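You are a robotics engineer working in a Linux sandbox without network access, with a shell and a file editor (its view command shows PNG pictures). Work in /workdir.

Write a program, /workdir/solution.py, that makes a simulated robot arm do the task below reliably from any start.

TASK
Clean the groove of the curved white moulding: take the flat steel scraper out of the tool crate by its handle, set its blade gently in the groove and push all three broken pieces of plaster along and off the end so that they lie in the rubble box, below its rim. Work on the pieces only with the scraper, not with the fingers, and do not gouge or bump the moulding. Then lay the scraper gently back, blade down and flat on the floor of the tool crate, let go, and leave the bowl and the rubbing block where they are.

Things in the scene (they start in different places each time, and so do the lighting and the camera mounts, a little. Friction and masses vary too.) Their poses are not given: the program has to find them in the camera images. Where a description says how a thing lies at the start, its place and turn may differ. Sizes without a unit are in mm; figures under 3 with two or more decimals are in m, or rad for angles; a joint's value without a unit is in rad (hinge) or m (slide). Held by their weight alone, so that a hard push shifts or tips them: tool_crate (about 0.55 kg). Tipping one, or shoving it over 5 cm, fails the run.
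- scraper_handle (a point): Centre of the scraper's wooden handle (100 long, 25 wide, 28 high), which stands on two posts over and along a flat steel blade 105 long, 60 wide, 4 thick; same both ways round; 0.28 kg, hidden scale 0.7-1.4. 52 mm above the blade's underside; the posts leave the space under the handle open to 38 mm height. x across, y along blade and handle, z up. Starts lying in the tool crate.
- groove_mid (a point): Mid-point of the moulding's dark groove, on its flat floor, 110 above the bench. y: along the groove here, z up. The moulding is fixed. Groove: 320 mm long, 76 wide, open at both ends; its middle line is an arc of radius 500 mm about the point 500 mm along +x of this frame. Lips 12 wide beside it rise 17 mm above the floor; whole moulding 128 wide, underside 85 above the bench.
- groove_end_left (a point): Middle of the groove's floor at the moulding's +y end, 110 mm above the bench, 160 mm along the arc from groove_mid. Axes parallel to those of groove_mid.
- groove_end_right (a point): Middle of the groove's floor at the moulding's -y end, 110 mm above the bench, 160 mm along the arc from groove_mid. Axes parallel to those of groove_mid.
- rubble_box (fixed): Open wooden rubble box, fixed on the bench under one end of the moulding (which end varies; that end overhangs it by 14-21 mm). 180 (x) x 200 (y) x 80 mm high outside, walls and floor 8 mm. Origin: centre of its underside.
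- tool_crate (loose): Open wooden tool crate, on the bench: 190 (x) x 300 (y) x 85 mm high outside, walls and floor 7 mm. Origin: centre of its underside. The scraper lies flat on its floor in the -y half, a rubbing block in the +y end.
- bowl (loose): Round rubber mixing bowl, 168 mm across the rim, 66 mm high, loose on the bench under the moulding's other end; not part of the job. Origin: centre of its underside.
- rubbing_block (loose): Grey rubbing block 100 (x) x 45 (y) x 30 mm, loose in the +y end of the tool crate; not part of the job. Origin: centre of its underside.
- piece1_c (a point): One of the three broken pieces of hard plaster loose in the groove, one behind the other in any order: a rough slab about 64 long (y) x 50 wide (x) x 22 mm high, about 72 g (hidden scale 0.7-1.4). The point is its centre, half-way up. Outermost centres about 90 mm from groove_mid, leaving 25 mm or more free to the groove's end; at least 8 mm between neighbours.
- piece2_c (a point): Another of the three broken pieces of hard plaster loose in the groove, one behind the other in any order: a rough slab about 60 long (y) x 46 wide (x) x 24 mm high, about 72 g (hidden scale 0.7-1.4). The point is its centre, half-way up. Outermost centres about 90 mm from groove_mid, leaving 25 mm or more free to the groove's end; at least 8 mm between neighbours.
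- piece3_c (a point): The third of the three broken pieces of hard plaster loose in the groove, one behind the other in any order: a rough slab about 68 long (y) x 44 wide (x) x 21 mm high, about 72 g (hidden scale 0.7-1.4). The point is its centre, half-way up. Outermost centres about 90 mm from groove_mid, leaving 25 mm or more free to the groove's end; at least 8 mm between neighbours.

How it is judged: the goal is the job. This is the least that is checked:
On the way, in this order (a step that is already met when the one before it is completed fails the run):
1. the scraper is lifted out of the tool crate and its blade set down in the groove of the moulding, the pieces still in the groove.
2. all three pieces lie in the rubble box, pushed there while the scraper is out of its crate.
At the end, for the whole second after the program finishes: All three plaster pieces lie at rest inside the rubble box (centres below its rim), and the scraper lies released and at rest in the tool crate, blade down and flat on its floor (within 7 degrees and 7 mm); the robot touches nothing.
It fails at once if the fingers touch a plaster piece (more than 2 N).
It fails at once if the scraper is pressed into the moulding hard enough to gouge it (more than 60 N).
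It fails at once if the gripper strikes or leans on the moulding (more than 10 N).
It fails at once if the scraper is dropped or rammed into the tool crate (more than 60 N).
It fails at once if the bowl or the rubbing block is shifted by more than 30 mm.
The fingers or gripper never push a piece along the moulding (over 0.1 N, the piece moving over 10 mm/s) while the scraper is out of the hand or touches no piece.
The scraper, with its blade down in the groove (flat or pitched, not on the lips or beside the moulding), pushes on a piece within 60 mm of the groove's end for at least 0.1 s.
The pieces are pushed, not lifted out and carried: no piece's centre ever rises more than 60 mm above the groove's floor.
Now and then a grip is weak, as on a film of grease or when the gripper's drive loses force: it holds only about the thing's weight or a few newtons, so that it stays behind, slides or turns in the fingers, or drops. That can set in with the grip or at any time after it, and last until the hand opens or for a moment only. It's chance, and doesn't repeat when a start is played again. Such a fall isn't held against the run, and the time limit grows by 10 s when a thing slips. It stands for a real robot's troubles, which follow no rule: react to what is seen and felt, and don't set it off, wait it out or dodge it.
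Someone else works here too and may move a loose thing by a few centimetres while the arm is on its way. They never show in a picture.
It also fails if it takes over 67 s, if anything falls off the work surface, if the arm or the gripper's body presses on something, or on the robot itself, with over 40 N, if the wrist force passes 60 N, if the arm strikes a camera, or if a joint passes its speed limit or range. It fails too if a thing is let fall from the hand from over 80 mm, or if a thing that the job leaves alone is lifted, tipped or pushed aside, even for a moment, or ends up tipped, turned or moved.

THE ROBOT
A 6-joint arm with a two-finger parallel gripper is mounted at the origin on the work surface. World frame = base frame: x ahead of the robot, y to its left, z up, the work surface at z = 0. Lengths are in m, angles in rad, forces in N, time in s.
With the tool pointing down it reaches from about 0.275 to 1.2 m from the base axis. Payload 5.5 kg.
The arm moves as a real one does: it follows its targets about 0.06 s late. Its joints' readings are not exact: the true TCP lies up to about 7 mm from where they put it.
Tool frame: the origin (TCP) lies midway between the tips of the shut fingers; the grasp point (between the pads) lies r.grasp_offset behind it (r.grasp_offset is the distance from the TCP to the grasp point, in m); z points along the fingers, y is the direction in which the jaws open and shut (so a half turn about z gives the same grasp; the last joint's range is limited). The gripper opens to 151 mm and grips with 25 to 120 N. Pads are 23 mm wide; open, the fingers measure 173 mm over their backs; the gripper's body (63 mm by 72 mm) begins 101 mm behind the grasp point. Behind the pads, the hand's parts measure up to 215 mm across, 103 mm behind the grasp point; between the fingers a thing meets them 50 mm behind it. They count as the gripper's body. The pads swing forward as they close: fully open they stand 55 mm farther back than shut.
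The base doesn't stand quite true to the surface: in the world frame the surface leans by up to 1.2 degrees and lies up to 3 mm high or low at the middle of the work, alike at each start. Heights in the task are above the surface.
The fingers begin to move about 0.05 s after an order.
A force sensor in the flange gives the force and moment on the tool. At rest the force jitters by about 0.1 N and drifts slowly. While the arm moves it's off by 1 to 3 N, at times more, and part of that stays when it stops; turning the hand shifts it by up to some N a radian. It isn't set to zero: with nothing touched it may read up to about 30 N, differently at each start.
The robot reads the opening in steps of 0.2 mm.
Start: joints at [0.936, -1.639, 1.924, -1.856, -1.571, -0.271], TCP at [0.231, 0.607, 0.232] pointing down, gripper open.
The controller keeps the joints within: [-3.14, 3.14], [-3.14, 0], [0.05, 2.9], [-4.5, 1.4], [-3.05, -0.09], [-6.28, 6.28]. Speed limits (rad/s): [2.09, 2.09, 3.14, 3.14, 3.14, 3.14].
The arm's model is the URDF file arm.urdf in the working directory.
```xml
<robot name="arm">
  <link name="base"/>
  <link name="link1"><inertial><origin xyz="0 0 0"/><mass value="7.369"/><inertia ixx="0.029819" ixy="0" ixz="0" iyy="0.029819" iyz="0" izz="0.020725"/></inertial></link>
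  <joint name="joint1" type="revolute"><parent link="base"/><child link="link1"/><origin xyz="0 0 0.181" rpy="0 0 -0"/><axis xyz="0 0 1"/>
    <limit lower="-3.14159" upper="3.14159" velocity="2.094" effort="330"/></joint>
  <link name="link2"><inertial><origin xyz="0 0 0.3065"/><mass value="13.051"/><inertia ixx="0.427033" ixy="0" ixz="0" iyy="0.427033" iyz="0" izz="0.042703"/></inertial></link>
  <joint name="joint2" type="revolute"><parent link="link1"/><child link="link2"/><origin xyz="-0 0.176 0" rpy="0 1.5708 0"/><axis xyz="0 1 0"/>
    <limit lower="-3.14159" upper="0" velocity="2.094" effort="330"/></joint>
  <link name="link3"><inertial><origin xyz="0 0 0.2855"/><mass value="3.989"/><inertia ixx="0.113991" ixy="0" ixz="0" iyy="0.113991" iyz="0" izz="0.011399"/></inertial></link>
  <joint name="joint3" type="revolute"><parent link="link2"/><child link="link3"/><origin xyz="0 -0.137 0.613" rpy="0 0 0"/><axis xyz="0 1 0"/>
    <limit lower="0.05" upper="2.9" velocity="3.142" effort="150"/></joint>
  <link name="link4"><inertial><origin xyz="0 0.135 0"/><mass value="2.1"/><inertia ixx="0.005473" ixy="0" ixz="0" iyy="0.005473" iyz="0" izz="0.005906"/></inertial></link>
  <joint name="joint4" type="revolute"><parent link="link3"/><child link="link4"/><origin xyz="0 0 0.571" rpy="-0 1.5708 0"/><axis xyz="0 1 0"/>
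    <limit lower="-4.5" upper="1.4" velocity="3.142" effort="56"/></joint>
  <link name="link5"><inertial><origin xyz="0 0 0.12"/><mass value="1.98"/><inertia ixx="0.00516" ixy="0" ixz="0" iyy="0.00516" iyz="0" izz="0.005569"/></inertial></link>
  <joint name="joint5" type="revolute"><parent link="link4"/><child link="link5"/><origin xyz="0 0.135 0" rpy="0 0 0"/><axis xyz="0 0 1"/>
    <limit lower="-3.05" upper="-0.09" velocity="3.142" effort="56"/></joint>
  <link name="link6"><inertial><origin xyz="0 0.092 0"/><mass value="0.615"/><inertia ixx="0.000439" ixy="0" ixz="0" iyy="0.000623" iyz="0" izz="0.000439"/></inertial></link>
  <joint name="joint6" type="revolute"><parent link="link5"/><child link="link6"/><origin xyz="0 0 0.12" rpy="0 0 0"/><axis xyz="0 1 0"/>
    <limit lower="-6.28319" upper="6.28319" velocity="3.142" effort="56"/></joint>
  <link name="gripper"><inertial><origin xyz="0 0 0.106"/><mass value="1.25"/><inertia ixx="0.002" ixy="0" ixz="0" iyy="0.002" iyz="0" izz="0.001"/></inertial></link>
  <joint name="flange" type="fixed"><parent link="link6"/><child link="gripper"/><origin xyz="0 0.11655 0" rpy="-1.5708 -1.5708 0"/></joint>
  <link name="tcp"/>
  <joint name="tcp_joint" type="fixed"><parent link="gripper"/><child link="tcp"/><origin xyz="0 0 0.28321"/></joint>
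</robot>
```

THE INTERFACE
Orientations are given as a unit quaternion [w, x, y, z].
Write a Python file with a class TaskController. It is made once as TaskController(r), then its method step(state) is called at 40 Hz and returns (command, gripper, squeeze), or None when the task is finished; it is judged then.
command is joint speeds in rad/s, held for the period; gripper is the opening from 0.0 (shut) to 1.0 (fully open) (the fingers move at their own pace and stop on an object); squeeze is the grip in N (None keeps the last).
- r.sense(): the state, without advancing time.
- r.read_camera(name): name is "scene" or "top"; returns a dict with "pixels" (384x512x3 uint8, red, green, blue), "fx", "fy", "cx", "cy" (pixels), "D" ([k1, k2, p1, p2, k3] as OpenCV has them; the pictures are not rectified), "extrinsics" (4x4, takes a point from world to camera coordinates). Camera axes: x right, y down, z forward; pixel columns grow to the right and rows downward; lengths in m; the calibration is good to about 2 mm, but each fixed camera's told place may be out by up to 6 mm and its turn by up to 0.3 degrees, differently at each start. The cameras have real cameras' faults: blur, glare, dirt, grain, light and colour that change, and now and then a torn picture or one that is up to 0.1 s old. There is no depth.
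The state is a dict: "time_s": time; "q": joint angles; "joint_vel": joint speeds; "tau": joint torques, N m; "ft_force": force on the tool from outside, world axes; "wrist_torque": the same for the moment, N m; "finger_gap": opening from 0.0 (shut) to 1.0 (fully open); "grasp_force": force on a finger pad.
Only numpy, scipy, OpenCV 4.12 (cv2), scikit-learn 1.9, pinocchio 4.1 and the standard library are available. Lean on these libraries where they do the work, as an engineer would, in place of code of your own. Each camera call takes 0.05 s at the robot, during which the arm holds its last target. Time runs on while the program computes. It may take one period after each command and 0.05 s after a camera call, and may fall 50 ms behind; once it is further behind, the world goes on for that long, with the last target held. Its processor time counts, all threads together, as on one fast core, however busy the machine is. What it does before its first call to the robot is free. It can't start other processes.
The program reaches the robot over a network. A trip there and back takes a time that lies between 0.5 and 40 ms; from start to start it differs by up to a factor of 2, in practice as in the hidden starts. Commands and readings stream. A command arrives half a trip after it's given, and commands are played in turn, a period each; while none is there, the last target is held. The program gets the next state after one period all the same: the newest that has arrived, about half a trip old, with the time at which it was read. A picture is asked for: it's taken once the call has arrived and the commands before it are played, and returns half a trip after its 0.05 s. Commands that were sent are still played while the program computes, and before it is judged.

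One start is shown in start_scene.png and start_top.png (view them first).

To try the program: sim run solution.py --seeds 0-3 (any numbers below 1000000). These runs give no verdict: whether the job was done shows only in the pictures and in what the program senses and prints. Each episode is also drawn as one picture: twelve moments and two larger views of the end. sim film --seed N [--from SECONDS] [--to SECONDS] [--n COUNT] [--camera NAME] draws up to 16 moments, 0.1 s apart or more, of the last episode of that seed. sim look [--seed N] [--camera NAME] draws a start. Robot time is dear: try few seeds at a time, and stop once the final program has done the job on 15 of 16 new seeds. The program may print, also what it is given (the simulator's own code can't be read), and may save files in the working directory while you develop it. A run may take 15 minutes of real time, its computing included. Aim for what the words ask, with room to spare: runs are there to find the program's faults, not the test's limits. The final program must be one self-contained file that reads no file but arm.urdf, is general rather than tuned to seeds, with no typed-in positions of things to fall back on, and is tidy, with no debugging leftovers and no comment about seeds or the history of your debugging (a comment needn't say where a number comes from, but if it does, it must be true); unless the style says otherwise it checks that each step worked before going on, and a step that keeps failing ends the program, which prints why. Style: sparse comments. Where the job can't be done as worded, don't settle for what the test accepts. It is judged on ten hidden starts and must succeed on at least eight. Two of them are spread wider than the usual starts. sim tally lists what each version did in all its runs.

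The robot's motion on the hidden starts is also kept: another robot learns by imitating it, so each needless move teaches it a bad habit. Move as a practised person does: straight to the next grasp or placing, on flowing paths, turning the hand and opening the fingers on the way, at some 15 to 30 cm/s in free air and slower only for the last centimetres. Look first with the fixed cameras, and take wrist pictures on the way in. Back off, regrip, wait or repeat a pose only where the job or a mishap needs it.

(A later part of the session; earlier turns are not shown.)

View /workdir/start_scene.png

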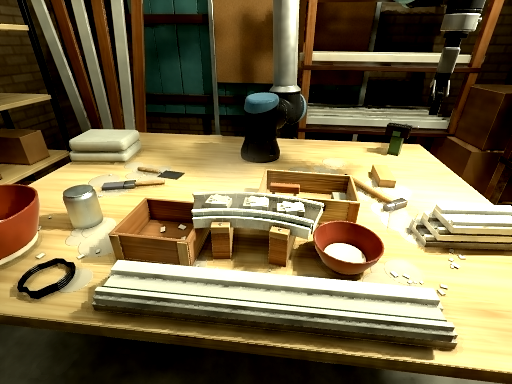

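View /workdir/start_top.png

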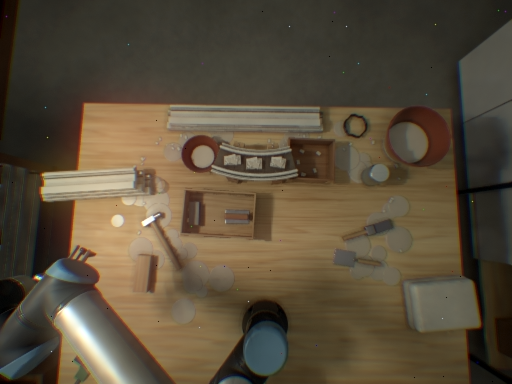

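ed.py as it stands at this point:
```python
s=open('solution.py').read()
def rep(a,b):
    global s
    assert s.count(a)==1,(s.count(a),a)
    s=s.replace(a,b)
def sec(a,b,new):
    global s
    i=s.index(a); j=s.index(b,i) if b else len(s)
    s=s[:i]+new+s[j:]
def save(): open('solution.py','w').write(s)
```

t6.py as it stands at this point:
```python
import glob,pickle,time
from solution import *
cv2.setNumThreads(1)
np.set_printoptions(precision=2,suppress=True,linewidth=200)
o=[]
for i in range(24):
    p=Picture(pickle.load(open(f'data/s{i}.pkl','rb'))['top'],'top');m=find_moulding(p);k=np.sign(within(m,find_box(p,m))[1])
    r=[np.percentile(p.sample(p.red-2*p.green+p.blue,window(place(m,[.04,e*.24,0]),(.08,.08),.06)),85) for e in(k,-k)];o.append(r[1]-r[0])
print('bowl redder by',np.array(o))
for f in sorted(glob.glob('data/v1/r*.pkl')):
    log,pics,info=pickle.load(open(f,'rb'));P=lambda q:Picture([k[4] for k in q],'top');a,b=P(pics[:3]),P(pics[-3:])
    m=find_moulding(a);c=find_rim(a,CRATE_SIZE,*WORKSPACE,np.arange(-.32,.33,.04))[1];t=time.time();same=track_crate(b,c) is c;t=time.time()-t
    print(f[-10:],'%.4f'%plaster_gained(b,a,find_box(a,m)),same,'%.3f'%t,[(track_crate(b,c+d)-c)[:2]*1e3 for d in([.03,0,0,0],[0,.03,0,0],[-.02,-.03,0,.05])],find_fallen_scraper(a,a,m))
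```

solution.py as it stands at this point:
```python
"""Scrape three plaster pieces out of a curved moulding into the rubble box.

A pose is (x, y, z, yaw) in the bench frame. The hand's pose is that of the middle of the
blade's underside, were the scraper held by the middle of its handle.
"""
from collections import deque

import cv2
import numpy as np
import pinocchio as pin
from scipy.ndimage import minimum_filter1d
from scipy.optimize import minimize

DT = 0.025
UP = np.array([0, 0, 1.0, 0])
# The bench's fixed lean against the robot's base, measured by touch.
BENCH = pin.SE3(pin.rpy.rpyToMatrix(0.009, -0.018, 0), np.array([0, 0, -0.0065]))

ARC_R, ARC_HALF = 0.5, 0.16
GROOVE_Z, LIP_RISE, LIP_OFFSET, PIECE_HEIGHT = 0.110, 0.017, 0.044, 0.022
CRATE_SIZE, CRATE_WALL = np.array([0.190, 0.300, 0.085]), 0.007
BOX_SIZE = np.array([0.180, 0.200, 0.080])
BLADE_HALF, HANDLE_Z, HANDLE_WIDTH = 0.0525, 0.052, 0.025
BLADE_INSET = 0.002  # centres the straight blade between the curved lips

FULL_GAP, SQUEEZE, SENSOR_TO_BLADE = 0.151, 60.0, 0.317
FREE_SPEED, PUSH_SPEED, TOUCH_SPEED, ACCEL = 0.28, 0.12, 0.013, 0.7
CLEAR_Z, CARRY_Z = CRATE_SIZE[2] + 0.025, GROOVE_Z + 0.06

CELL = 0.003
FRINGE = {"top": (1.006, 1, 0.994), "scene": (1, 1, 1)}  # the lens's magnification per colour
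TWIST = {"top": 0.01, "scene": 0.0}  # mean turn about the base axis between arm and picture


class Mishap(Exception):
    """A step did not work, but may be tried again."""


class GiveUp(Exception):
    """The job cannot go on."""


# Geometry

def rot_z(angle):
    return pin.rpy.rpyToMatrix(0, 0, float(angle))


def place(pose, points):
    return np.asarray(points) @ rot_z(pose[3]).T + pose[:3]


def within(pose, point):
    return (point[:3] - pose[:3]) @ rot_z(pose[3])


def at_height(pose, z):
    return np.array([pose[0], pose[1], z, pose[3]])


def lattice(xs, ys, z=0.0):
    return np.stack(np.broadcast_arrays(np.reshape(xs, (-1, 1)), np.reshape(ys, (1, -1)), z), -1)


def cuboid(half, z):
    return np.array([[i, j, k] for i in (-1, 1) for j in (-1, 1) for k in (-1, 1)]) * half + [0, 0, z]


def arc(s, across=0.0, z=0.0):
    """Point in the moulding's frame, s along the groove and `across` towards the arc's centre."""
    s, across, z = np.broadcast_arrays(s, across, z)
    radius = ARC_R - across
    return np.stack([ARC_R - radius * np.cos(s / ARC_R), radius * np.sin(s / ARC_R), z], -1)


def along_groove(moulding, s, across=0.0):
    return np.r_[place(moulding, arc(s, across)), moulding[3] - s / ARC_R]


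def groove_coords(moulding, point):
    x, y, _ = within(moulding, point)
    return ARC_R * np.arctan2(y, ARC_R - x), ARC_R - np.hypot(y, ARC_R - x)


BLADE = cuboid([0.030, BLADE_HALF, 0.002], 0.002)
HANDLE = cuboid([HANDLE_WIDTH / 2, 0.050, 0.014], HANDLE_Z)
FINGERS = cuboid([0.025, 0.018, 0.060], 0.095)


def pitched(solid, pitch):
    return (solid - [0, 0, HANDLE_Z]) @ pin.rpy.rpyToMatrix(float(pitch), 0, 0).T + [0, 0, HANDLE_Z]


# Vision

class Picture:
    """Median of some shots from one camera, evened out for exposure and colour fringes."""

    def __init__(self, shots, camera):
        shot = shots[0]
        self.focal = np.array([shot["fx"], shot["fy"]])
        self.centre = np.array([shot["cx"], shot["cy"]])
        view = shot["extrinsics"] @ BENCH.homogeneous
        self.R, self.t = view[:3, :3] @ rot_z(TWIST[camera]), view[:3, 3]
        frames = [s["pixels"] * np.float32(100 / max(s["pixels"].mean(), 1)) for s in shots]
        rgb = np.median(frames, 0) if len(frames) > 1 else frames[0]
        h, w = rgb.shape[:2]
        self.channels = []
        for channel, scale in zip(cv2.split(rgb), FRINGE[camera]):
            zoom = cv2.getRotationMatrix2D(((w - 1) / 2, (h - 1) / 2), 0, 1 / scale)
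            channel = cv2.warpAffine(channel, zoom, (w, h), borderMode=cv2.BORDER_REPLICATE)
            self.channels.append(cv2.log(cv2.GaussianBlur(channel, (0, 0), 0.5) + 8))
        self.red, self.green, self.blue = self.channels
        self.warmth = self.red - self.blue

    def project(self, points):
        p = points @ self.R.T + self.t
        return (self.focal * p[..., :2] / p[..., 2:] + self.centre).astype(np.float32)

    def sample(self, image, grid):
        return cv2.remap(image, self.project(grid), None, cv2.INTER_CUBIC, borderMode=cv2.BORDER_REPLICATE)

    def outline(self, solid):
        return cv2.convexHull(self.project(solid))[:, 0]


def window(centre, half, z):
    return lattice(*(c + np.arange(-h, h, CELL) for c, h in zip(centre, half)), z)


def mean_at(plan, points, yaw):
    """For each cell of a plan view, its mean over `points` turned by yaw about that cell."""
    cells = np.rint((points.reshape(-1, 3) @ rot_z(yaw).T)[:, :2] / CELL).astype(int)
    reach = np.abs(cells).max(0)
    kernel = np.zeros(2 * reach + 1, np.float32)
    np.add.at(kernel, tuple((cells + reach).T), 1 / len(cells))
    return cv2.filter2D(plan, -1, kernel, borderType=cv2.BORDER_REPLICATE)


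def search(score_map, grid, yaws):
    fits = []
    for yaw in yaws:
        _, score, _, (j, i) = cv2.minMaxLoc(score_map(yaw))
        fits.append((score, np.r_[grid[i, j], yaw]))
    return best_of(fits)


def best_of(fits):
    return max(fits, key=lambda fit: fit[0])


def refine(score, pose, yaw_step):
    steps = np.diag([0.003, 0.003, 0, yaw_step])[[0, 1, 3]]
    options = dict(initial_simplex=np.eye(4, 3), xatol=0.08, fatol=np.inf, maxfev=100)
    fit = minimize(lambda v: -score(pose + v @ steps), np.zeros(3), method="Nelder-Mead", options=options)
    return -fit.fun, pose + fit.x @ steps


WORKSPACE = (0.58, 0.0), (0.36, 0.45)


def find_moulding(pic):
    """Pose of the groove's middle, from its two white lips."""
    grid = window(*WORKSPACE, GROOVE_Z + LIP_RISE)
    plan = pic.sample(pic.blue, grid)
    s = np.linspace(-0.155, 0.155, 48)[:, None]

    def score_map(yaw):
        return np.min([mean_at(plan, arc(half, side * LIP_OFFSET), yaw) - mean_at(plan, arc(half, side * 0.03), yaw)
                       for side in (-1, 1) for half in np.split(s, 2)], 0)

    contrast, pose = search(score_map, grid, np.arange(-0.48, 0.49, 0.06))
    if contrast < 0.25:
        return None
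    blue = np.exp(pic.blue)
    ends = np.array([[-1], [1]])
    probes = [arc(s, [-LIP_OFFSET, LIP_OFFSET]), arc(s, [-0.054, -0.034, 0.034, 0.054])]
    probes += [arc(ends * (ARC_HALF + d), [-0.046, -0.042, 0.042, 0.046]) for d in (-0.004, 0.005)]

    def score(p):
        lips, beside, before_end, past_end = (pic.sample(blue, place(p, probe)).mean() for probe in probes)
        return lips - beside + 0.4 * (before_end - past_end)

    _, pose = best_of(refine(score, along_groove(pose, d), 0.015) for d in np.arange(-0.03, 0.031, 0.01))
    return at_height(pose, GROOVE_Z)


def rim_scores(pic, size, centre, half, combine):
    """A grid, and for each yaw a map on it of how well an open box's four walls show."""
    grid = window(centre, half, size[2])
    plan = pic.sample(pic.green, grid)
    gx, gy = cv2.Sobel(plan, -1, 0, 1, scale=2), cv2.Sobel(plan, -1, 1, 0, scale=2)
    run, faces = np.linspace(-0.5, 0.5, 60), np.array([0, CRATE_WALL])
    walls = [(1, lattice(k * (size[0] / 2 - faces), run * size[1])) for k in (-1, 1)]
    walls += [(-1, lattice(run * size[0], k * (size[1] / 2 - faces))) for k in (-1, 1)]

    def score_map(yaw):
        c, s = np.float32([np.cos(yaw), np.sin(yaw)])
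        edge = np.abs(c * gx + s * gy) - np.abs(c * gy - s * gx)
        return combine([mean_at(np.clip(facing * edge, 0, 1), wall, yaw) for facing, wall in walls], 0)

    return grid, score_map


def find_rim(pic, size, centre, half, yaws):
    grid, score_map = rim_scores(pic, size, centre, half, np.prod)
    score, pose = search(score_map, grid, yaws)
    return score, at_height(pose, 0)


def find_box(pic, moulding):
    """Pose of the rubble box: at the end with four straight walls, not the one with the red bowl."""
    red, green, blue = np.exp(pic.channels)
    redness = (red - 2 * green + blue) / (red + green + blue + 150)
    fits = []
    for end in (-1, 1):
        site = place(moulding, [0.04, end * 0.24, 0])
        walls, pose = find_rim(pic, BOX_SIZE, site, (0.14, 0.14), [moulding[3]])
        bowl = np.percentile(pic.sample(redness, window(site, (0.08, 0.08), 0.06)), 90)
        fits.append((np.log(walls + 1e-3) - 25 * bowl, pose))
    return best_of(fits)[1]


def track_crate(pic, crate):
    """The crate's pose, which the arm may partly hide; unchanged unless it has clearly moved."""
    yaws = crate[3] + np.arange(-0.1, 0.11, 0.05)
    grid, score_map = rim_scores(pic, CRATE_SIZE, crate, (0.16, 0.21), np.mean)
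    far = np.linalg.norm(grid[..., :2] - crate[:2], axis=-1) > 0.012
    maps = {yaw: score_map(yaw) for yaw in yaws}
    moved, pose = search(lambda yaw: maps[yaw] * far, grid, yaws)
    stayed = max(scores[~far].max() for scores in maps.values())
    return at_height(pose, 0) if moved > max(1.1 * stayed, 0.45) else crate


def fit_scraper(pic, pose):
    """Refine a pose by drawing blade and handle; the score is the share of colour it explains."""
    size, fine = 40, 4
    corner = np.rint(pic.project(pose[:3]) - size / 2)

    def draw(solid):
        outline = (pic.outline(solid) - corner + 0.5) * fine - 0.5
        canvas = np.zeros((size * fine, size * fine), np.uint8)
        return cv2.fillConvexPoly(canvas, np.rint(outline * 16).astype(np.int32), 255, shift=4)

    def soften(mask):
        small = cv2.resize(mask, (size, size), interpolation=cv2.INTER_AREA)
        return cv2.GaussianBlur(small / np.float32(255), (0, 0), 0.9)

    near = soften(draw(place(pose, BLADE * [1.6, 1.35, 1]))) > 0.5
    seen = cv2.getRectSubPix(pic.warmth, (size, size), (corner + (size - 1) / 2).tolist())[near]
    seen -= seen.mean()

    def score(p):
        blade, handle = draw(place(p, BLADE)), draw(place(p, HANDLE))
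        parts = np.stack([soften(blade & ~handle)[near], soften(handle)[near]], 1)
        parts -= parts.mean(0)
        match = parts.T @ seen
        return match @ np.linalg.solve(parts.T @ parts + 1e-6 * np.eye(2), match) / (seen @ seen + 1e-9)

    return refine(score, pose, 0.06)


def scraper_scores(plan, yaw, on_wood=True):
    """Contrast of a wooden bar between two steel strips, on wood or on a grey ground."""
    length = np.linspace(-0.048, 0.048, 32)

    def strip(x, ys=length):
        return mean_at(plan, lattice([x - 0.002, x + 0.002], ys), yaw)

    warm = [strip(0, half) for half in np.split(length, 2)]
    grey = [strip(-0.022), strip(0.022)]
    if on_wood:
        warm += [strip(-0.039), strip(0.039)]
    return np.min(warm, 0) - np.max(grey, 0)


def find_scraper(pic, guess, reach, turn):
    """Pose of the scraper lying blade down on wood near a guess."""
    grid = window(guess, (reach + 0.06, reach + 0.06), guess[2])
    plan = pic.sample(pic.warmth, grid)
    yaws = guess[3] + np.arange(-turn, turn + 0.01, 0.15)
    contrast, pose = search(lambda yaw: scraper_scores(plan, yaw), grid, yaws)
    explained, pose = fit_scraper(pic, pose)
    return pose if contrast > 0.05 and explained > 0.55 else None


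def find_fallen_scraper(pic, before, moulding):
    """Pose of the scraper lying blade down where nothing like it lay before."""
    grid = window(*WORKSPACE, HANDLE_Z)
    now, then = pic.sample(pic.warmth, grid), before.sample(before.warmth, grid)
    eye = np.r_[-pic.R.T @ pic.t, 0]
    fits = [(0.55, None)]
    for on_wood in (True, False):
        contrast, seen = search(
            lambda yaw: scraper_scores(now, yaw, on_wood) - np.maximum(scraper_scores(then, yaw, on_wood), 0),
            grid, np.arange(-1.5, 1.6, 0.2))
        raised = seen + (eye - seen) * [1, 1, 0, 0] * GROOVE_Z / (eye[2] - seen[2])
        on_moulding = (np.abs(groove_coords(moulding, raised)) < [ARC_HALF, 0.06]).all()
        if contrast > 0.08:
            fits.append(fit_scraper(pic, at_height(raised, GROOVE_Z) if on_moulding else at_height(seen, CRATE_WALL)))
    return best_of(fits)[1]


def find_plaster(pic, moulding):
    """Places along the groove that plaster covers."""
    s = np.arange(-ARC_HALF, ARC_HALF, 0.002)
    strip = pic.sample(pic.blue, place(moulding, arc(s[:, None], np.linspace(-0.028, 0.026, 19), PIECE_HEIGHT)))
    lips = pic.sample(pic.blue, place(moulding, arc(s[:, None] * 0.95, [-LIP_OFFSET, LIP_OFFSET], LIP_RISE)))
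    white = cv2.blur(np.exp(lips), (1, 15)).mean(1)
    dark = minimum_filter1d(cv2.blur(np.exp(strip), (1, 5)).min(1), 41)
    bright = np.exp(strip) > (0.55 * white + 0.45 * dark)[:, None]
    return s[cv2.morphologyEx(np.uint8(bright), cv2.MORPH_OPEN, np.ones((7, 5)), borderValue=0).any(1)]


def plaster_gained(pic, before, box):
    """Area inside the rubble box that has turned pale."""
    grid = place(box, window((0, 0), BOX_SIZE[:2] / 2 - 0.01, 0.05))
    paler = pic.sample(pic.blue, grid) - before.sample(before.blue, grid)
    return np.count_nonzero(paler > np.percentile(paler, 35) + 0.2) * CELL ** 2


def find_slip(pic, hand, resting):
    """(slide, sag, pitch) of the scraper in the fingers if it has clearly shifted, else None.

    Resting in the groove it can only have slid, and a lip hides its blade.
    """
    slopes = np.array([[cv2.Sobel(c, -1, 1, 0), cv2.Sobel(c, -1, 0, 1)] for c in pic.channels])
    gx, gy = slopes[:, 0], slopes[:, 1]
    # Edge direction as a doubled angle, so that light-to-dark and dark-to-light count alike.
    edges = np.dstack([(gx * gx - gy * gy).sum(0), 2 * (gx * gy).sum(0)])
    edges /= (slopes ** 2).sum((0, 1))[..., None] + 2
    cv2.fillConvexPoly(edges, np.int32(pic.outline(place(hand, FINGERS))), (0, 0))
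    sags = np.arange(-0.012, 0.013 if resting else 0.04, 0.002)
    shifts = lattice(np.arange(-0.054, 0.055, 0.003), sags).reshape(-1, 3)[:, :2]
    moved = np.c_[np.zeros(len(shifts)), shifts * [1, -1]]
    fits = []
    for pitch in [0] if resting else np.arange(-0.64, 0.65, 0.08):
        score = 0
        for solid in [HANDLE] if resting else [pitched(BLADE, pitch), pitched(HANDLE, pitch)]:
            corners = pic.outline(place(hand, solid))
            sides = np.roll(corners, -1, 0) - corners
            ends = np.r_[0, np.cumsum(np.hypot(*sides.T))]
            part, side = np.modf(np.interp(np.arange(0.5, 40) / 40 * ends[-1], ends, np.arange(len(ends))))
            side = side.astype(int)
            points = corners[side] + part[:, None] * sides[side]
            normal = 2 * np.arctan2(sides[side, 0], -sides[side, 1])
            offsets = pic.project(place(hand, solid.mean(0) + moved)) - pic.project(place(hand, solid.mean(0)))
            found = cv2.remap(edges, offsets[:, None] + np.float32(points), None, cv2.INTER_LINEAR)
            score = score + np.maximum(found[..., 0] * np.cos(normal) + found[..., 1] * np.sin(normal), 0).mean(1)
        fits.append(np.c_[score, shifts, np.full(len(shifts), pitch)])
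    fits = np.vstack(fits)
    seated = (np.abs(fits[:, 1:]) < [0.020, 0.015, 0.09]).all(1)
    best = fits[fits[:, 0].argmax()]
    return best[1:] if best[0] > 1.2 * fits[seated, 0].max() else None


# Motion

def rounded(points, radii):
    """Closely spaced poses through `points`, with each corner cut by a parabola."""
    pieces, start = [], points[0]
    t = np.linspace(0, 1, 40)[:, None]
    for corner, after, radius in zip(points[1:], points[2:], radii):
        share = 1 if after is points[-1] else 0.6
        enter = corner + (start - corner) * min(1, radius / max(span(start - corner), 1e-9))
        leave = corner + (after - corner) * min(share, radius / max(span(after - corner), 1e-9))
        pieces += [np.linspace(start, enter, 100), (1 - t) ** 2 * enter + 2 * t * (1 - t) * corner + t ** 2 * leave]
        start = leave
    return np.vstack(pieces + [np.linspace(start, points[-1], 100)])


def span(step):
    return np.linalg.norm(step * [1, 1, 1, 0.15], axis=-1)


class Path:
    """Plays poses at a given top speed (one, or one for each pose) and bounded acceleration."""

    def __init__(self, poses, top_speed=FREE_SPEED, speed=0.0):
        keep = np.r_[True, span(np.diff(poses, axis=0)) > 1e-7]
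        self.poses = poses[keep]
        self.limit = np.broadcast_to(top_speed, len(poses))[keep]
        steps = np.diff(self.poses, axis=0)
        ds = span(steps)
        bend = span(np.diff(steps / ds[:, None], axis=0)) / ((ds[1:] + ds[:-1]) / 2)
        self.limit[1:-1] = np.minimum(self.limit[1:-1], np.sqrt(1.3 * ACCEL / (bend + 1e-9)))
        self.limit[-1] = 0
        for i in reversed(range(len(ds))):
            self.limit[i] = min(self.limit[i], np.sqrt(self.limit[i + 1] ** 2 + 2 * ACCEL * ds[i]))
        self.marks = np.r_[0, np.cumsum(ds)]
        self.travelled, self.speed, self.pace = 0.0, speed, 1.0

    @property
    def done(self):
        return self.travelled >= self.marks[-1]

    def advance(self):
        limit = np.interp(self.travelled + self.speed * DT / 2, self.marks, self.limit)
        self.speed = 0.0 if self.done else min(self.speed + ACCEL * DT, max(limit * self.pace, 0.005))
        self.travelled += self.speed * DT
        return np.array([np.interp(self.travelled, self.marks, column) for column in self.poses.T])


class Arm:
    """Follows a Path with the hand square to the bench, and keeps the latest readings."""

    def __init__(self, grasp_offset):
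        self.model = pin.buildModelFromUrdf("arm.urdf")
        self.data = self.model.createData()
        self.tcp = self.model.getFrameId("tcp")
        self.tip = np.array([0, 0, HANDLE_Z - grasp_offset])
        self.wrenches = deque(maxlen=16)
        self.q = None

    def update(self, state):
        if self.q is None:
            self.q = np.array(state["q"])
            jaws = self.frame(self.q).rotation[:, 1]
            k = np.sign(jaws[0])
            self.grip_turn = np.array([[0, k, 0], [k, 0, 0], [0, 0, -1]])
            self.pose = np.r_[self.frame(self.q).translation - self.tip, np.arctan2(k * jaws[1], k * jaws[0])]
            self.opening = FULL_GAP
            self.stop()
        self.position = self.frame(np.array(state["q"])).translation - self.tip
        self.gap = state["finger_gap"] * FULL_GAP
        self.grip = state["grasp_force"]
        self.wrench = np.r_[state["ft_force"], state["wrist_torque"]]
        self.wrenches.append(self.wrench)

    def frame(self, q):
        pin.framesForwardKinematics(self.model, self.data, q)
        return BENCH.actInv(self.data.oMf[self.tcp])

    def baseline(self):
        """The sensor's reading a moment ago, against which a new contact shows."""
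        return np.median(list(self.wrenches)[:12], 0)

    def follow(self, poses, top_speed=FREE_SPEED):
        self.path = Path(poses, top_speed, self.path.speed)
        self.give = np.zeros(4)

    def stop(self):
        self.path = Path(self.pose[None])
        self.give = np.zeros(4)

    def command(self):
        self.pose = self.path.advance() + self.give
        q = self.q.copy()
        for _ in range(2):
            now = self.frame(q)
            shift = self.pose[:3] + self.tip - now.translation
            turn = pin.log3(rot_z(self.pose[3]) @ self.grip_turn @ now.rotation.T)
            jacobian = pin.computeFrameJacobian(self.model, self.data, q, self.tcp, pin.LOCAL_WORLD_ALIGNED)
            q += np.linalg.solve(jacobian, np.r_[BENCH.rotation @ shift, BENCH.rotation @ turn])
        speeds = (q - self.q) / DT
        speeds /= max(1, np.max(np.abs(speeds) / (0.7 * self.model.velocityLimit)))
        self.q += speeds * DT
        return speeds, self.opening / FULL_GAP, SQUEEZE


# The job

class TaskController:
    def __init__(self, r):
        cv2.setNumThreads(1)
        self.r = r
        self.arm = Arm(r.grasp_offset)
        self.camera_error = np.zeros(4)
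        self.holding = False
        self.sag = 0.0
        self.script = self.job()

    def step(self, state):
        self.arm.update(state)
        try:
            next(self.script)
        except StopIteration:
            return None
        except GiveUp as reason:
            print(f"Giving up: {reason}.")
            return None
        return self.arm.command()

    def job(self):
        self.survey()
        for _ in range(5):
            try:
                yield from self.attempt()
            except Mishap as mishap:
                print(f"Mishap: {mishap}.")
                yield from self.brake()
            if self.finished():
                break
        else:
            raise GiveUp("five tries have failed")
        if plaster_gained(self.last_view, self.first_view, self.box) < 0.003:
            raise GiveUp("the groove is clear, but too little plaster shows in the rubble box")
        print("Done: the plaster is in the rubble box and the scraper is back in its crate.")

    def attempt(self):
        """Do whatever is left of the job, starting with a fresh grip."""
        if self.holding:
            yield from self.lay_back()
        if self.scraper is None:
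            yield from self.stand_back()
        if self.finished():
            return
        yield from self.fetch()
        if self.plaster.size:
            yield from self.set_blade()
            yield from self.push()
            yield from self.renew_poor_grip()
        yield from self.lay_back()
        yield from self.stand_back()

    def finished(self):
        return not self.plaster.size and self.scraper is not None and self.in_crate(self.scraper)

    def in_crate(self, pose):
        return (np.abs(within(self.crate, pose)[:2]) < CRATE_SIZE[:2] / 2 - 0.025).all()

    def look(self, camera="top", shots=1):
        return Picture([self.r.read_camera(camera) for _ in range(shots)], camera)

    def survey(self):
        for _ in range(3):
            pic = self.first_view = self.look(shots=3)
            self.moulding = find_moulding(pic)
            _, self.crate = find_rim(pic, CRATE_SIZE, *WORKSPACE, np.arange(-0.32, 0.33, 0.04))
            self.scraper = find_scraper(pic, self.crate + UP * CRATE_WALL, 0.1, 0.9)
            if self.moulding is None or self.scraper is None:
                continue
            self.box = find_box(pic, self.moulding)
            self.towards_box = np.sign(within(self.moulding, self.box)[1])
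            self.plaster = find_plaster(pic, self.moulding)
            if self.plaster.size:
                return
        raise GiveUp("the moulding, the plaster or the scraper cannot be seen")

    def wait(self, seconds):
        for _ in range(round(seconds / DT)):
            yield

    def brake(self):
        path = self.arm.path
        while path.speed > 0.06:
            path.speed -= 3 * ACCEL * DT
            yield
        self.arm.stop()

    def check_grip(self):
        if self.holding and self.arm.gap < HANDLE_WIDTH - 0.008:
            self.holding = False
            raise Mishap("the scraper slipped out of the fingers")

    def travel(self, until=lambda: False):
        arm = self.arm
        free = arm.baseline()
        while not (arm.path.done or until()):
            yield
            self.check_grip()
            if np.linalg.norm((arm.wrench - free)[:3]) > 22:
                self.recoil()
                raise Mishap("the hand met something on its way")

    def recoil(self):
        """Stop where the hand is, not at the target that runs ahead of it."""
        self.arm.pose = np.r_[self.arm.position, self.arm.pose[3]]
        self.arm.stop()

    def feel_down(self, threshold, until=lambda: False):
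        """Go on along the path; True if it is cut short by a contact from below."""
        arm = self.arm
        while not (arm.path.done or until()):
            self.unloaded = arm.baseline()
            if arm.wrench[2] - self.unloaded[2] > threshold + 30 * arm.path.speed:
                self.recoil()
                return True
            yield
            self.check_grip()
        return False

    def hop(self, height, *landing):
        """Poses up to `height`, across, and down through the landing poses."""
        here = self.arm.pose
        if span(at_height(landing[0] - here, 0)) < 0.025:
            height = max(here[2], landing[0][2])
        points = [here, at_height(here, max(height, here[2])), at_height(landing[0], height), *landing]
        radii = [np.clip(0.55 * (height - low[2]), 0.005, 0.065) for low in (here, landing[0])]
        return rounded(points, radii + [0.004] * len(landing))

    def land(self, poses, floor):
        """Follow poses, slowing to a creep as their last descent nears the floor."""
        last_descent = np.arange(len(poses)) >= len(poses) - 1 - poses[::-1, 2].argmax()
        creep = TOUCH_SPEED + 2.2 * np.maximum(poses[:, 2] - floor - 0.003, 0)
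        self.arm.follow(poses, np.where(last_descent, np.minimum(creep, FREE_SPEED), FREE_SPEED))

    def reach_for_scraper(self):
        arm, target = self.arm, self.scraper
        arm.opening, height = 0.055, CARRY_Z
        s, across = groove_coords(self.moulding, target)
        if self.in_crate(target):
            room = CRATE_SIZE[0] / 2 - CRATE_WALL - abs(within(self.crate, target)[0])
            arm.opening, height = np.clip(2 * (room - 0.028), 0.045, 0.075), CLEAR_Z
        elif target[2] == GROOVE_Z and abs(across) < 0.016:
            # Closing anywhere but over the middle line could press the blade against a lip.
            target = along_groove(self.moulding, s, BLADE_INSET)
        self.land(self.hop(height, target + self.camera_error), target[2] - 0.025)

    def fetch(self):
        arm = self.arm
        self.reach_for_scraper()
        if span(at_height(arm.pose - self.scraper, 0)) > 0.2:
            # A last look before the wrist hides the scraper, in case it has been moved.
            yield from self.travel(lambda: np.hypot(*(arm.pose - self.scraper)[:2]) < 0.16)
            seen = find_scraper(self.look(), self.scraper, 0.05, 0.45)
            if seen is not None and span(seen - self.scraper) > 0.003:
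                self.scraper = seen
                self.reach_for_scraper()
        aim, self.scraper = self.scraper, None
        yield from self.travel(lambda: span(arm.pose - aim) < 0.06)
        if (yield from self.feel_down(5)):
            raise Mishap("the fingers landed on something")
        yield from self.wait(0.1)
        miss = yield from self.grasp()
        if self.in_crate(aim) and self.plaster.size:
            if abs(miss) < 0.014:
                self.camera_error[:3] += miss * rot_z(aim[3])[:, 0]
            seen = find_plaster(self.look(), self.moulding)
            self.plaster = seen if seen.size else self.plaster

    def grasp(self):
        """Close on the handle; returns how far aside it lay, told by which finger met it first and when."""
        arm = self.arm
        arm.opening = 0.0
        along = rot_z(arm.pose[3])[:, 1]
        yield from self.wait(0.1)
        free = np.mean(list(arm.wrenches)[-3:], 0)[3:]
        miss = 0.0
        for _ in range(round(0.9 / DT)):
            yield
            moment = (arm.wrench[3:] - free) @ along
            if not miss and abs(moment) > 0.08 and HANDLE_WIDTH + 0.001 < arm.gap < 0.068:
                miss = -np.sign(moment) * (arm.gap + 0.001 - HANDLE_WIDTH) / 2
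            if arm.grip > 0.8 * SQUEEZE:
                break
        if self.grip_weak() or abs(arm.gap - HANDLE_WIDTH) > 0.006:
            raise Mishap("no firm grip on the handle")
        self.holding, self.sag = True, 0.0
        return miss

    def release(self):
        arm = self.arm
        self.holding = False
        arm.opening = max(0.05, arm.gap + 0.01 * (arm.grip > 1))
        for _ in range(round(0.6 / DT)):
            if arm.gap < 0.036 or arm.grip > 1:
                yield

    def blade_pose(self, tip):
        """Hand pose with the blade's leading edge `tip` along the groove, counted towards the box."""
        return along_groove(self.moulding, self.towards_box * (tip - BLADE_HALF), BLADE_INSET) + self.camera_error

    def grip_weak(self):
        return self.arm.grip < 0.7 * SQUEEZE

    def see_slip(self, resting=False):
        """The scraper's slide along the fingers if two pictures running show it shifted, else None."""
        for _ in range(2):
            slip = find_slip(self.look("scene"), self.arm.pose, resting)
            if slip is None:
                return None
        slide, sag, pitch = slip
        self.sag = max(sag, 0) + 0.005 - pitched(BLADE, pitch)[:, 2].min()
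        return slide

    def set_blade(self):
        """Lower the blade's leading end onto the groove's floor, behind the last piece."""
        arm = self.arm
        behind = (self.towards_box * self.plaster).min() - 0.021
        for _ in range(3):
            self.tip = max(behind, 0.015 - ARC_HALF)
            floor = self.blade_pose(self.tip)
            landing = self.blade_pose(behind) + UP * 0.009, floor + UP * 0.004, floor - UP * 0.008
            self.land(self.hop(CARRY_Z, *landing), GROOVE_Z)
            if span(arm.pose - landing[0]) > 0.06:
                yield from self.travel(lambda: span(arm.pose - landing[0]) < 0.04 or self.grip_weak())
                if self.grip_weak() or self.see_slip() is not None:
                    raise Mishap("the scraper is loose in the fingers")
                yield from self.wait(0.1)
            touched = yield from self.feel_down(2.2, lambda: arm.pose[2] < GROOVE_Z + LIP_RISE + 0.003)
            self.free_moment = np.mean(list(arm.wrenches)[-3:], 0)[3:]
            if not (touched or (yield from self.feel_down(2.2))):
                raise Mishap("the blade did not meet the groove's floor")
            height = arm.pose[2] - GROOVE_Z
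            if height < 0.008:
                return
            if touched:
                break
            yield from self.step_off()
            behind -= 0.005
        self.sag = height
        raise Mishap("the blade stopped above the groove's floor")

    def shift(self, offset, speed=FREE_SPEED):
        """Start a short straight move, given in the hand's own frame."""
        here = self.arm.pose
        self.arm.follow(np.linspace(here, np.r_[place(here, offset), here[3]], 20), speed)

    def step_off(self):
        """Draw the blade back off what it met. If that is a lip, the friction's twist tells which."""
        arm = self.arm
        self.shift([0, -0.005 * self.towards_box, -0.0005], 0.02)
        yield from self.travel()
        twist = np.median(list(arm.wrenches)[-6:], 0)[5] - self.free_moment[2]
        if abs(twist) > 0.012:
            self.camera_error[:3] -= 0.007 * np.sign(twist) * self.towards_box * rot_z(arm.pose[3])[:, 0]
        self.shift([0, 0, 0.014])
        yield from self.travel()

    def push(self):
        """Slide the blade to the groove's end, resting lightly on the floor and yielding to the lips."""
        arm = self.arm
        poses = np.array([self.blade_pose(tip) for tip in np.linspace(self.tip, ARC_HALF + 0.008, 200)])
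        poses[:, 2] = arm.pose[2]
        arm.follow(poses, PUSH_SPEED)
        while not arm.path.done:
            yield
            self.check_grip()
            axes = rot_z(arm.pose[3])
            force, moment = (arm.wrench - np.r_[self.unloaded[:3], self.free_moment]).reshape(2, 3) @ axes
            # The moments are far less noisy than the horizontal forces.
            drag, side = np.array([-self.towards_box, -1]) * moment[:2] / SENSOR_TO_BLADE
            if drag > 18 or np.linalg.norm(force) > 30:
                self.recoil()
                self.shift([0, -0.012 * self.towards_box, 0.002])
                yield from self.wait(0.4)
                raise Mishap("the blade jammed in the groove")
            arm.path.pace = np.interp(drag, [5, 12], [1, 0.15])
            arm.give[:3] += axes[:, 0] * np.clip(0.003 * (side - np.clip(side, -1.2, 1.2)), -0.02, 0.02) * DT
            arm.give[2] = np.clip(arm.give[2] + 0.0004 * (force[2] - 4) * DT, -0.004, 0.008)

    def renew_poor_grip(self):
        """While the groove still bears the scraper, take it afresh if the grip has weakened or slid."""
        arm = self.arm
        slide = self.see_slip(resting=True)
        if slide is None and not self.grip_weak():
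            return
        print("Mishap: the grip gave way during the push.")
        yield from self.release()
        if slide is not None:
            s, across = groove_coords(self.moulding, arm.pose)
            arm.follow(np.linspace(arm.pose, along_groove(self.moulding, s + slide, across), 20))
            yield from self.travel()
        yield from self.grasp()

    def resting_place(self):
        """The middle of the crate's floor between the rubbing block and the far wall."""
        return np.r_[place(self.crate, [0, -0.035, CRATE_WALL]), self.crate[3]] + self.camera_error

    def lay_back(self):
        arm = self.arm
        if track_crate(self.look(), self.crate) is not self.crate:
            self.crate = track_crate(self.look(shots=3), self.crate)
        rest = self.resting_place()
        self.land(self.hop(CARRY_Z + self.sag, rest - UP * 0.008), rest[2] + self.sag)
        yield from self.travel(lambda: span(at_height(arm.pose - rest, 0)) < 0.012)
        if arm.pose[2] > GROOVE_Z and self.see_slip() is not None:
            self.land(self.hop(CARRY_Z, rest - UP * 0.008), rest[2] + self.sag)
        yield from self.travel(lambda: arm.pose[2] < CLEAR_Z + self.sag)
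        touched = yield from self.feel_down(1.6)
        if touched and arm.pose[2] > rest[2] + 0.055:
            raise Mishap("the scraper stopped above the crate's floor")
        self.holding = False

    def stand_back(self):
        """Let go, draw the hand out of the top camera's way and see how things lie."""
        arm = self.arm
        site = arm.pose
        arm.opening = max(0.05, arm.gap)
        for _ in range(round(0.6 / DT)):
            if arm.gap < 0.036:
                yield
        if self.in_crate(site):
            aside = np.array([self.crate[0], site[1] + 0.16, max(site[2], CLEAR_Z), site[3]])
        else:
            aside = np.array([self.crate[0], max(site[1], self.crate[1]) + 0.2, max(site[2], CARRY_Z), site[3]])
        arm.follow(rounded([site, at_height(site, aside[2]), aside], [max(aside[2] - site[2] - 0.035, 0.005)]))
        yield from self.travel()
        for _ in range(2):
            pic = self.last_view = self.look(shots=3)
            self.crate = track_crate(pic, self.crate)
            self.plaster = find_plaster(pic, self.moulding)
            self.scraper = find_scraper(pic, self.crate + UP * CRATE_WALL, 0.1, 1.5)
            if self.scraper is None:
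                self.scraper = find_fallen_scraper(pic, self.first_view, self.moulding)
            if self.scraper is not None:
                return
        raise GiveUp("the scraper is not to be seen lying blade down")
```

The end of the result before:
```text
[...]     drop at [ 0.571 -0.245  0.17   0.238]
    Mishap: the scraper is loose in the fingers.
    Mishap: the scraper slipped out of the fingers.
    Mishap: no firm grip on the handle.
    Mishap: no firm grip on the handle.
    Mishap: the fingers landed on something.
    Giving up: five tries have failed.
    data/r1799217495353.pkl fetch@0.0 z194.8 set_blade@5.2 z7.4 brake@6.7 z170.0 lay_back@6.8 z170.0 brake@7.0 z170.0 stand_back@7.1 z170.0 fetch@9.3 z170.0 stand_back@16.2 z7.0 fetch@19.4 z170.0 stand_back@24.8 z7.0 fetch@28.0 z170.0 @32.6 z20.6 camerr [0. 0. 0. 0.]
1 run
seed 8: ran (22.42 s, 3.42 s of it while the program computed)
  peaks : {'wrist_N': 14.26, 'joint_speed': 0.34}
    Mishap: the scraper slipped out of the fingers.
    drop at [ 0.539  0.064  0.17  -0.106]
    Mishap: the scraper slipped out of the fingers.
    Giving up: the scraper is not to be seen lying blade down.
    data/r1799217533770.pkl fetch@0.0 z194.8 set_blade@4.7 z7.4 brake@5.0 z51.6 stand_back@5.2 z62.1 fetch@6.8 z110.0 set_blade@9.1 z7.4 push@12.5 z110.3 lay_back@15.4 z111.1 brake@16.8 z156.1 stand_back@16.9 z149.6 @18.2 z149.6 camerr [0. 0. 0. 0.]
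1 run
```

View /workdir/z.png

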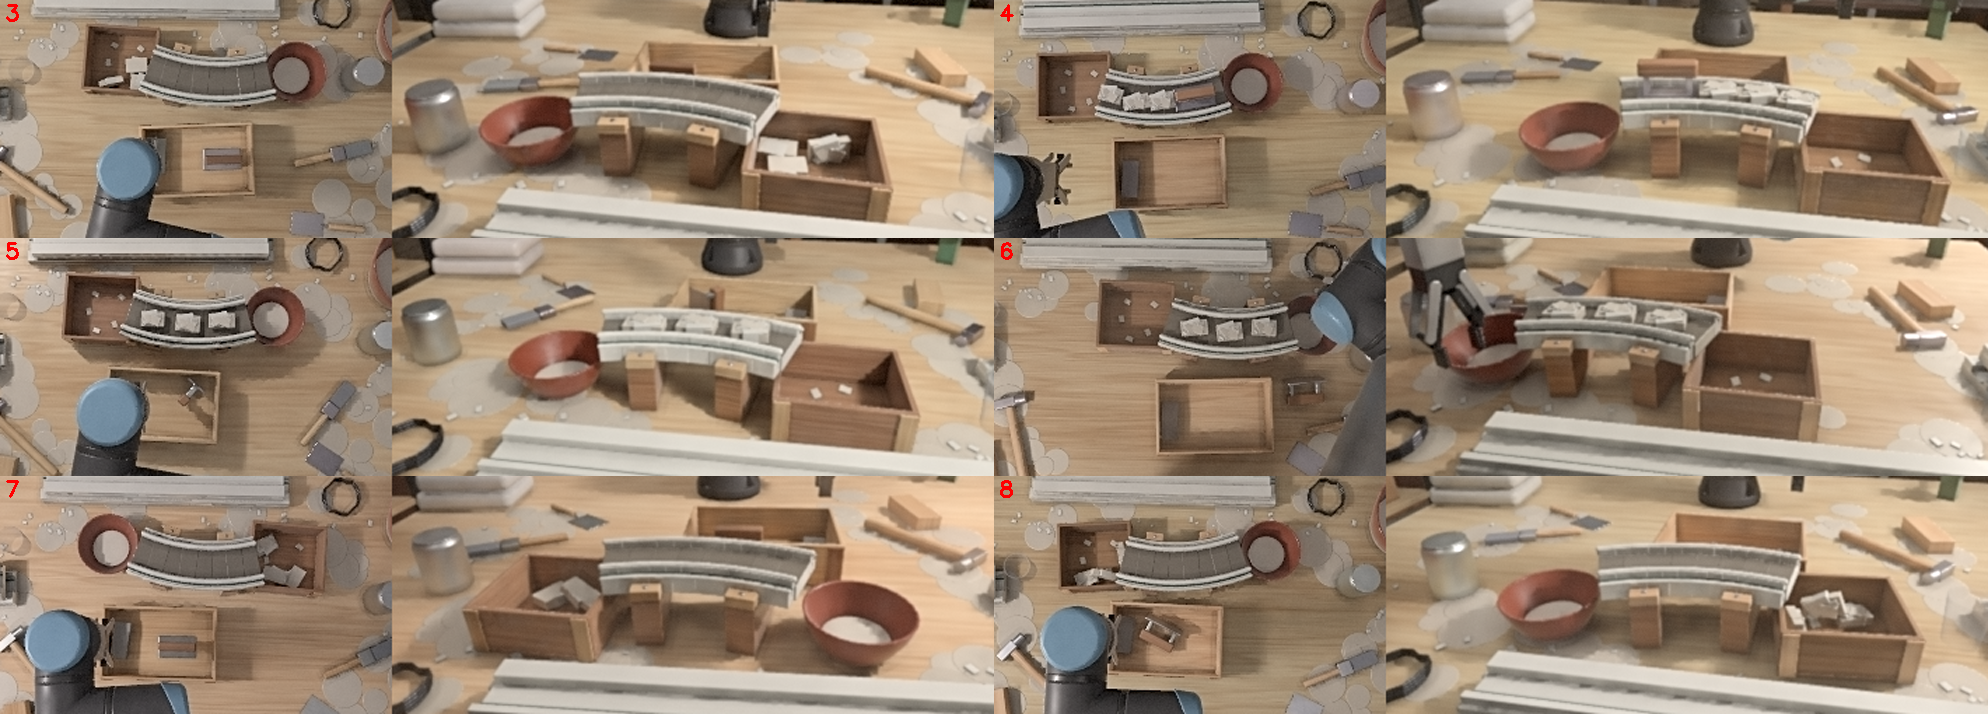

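```bash
cd /workdir; mkdir -p data/i2; mv data/r*.pkl data/i2; python3 - <<'E'
from ed import *
sec("def scraper_scores(","def find_scraper(",'''def scraper_scores(plan, yaw):
    """Contrast of a wooden bar between two steel strips, lying on wood."""
    length = np.linspace(-0.048, 0.048, 32)

    def strip(x, ys=length):
        return mean_at(plan, lattice([x - 0.002, x + 0.002], ys), yaw)

    wood = [strip(x) for x in (-0.039, 0, 0.039)]
    steel = [strip(x, half) for x in (-0.022, 0.022) for half in np.split(length, 2)]
    return np.min(wood, 0) - np.max(steel, 0)


''')
sec("def find_fallen_scraper(","def find_plaster(",'''def find_scraper_in_groove(pic, moulding):
    """Pose, on the groove's middle line, of a wooden handle showing against the grey moulding."""
    top = lattice([-0.022, -0.005, 0.005, 0.022], np.linspace(-0.05, 0.05, 24), HANDLE_Z + 0.01)
    fits = [(0.12, None)]
    for s in np.arange(-ARC_HALF, ARC_HALF, 0.003):
        for across in (-0.006, 0, 0.006):
            warmth = pic.sample(pic.warmth, place(along_groove(moulding, s, across), top))
            contrast = (warmth[1:3].mean(0) - warmth[::3].max(0)).reshape(2, -1).mean(1).min()
            fits.append((contrast, along_groove(moulding, s, BLADE_INSET)))
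    return best_of(fits)[1]


''')
sec("        s, across = groove_coords(self.moulding, target)\n","        if self.in_crate(target)","")
sec("        elif target[2] == GROOVE_Z","        self.land(self.hop(height","")
sec("            self.scraper = find_scraper(pic, self.crate + UP * CRATE_WALL, 0.1, 1.5)","            if self.scraper is not None:",'''            self.scraper = find_scraper(pic, self.crate + UP * CRATE_WALL, 0.1, 1.5)
            if self.scraper is None:
                self.scraper = find_scraper_in_groove(pic, self.moulding)
            if self.scraper is None:
                self.scraper = find_scraper(pic, np.r_[site[:2], 0, 0], 0.15, 1.5)
''')
rep('''        arm.opening = max(0.05, arm.gap)
        for _ in range(round(0.6 / DT)):
            if arm.gap < 0.036:
                yield
''','''        yield from self.release()
''')
rep('''        if arm.pose[2] > GROOVE_Z and self.see_slip() is not None:
''','''        slide = self.see_slip() if arm.pose[2] > GROOVE_Z else None
        if slide is not None:
            rest[:3] = place(rest, [0, -slide, 0])
''')
save()
E
cat > t8.py <<'E'
import glob,pickle,time
src=open('solution.py').read().replace("    return best[1:] if best[0]","    print('     ',resting,np.round(best,3),'ratio %.2f'%(best[0]/fits[seated,0].max()))\n    return best[1:] if best[0]").replace("    return pose if contrast > 0.05","    print('   [%.2f %.2f]'%(contrast,explained),end='')\n    return pose if contrast > 0.05")
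exec(src);np.set_printoptions(precision=3,suppress=True,linewidth=200)
for f in sorted(glob.glob('data/i[12]/r*.pkl')):
    log,pics,info=pickle.load(open(f,'rb'));print(f)
    for q in pics:
        if q[3]=='scene': find_slip(Picture([q[4]],'scene'),q[2],q[2][2]<.12)
    sb=[q for q in pics if 'stand_back' in q[0]]
    for i in range(0,min(len(sb),6),3):
        p=Picture([q[4] for q in sb[i:i+3]],'top');pl=find_plaster(p,info['moulding'])
        print(find_scraper(p,info['crate']+UP*.007,.1,1.5),find_scraper_in_groove(p,info['moulding']),find_scraper(p,np.r_[.55,-.15,0,0],.15,1.5),pl[[0,-1]] if pl.size else '')
for i in range(24):
    p=Picture(pickle.load(open(f'data/s{i}.pkl','rb'))['top'][:1],'top');find_scraper(p,np.r_[.43,0,.007,0],.18,.45);print(find_scraper_in_groove(p,find_moulding(p)),end='')
E
python3 t8.py
```

```text
data/i1/r1799215033682.pkl
      False [ 1.017  0.003  0.002 -0.   ] ratio 1.00
      True [0.252 0.048 0.    0.   ] ratio 1.17
      False [ 0.806  0.    -0.002 -0.   ] ratio 1.00
   [0.31 0.93]   [0.29 0.93][ 0.417  0.046  0.007 -0.094] None [ 0.417  0.046  0.    -0.093] 
data/i1/r1799215050231.pkl
      False [ 1.01   0.003  0.002 -0.   ] ratio 1.00
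      True [0.249 0.045 0.006 0.   ] ratio 1.07
      False [ 0.931  0.003 -0.004 -0.   ] ratio 1.00
   [0.23 0.90]   [0.19 0.90][ 0.401  0.049  0.007 -0.097] None [ 0.401  0.049  0.    -0.099] 
data/i1/r1799215073996.pkl
      False [ 0.715 -0.054  0.016  0.16 ] ratio 1.17
      False [ 1.07  -0.018  0.012 -0.   ] ratio 1.00
   [0.02 0.49]   [0.10 0.44]None [ 0.64  -0.108  0.11   0.148] None 
   [0.31 0.85]   [0.31 0.85][ 0.437  0.062  0.007 -0.   ] None [0.438 0.061 0.    0.012] 
data/i1/r1799215098747.pkl
      False [ 0.881 -0.054  0.026  0.08 ] ratio 1.26
      False [ 0.779 -0.051  0.028 -0.   ] ratio 1.11
      False [ 1.117  0.006 -0.006 -0.   ] ratio 1.00
      False [ 0.804 -0.051  0.018  0.16 ] ratio 1.24
      False [ 0.834  0.015 -0.002 -0.   ] ratio 1.00
      True [0.365 0.015 0.004 0.   ] ratio 1.00
      False [ 1.066  0.009 -0.006 -0.   ] ratio 1.00
   [0.30 0.84]   [0.32 0.86][ 0.437  0.044  0.007 -0.009] None [ 0.437  0.043  0.    -0.014] [-0.12  0.12]
   [0.31 0.85]   [0.34 0.86][0.43  0.056 0.007 0.02 ] None [0.431 0.057 0.    0.021] 
data/i2/r1799217397872.pkl
      False [ 0.809 -0.054  0.038 -0.08 ] ratio 1.13
      True [0.34  0.054 0.004 0.   ] ratio 1.03
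      False [ 1.071  0.    -0.006 -0.   ] ratio 1.00
   [0.35 0.86]   [0.34 0.88][0.424 0.049 0.007 0.021] None [0.424 0.051 0.    0.003] 
data/i2/r1799217416797.pkl
      False [ 0.871  0.009  0.002 -0.   ] ratio 1.00
      True [0.32  0.006 0.012 0.   ] ratio 1.00
      False [ 1.006 -0.024  0.002 -0.   ] ratio 1.12
   [0.36 0.90]   [0.33 0.91][ 0.429 -0.099  0.007  0.031] None [ 0.429 -0.099  0.     0.032] 
data/i2/r1799217436109.pkl
      False [ 0.9    0.003 -0.006 -0.   ] ratio 1.00
   [0.02 0.09]   [0.09 0.19]None [ 0.626 -0.043  0.11   0.153] None [-0.018  0.158]
   [0.02 0.08]   [0.09 0.19]None [ 0.626 -0.043  0.11   0.153] None [-0.018  0.158]
data/i2/r1799217453679.pkl
   [0.02 0.07]   [0.02 0.12]None None None [-0.12  0.12]
   [0.02 0.06]   [0.02 0.09]None None None [-0.12  0.12]
data/i2/r1799217495353.pkl
   [0.02 0.28]   [0.04 0.25]None None None [-0.122  0.118]
   [0.02 0.14]   [0.04 0.28]None None None [-0.122  0.118]
data/i2/r1799217533770.pkl
      False [ 0.775  0.009  0.002 -0.   ] ratio 1.00
      True [0.314 0.009 0.01  0.   ] ratio 1.00
   [0.50 0.83]   [0.48 0.84][0.427 0.017 0.007 0.121] None [0.427 0.018 0.    0.126] [-0.124  0.12 ]
   [0.27 0.26]   [0.04 0.24]None None None 
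   [0.37 0.86]None   [0.48 0.92]None   [0.41 0.82]None   [0.39 0.90]None   [0.27 0.83]None   [0.35 0.95]None   [0.36 0.87]None   [0.49 0.87]None   [0.31 0.93]None   [0.24 0.80]None   [0.36 0.91]None   [0.31 0.95]None   [0.31 0.88]None   [0.39 0.89]None   [0.33 0.91]None   [0.41 0.89]None   [0.37 0.91]None   [0.36 0.95]None   [0.35 0.93]None   [0.22 0.76]None   [0.27 0.88]None   [0.41 0.86]None   [0.18 0.79]None   [0.37 0.87]None
```

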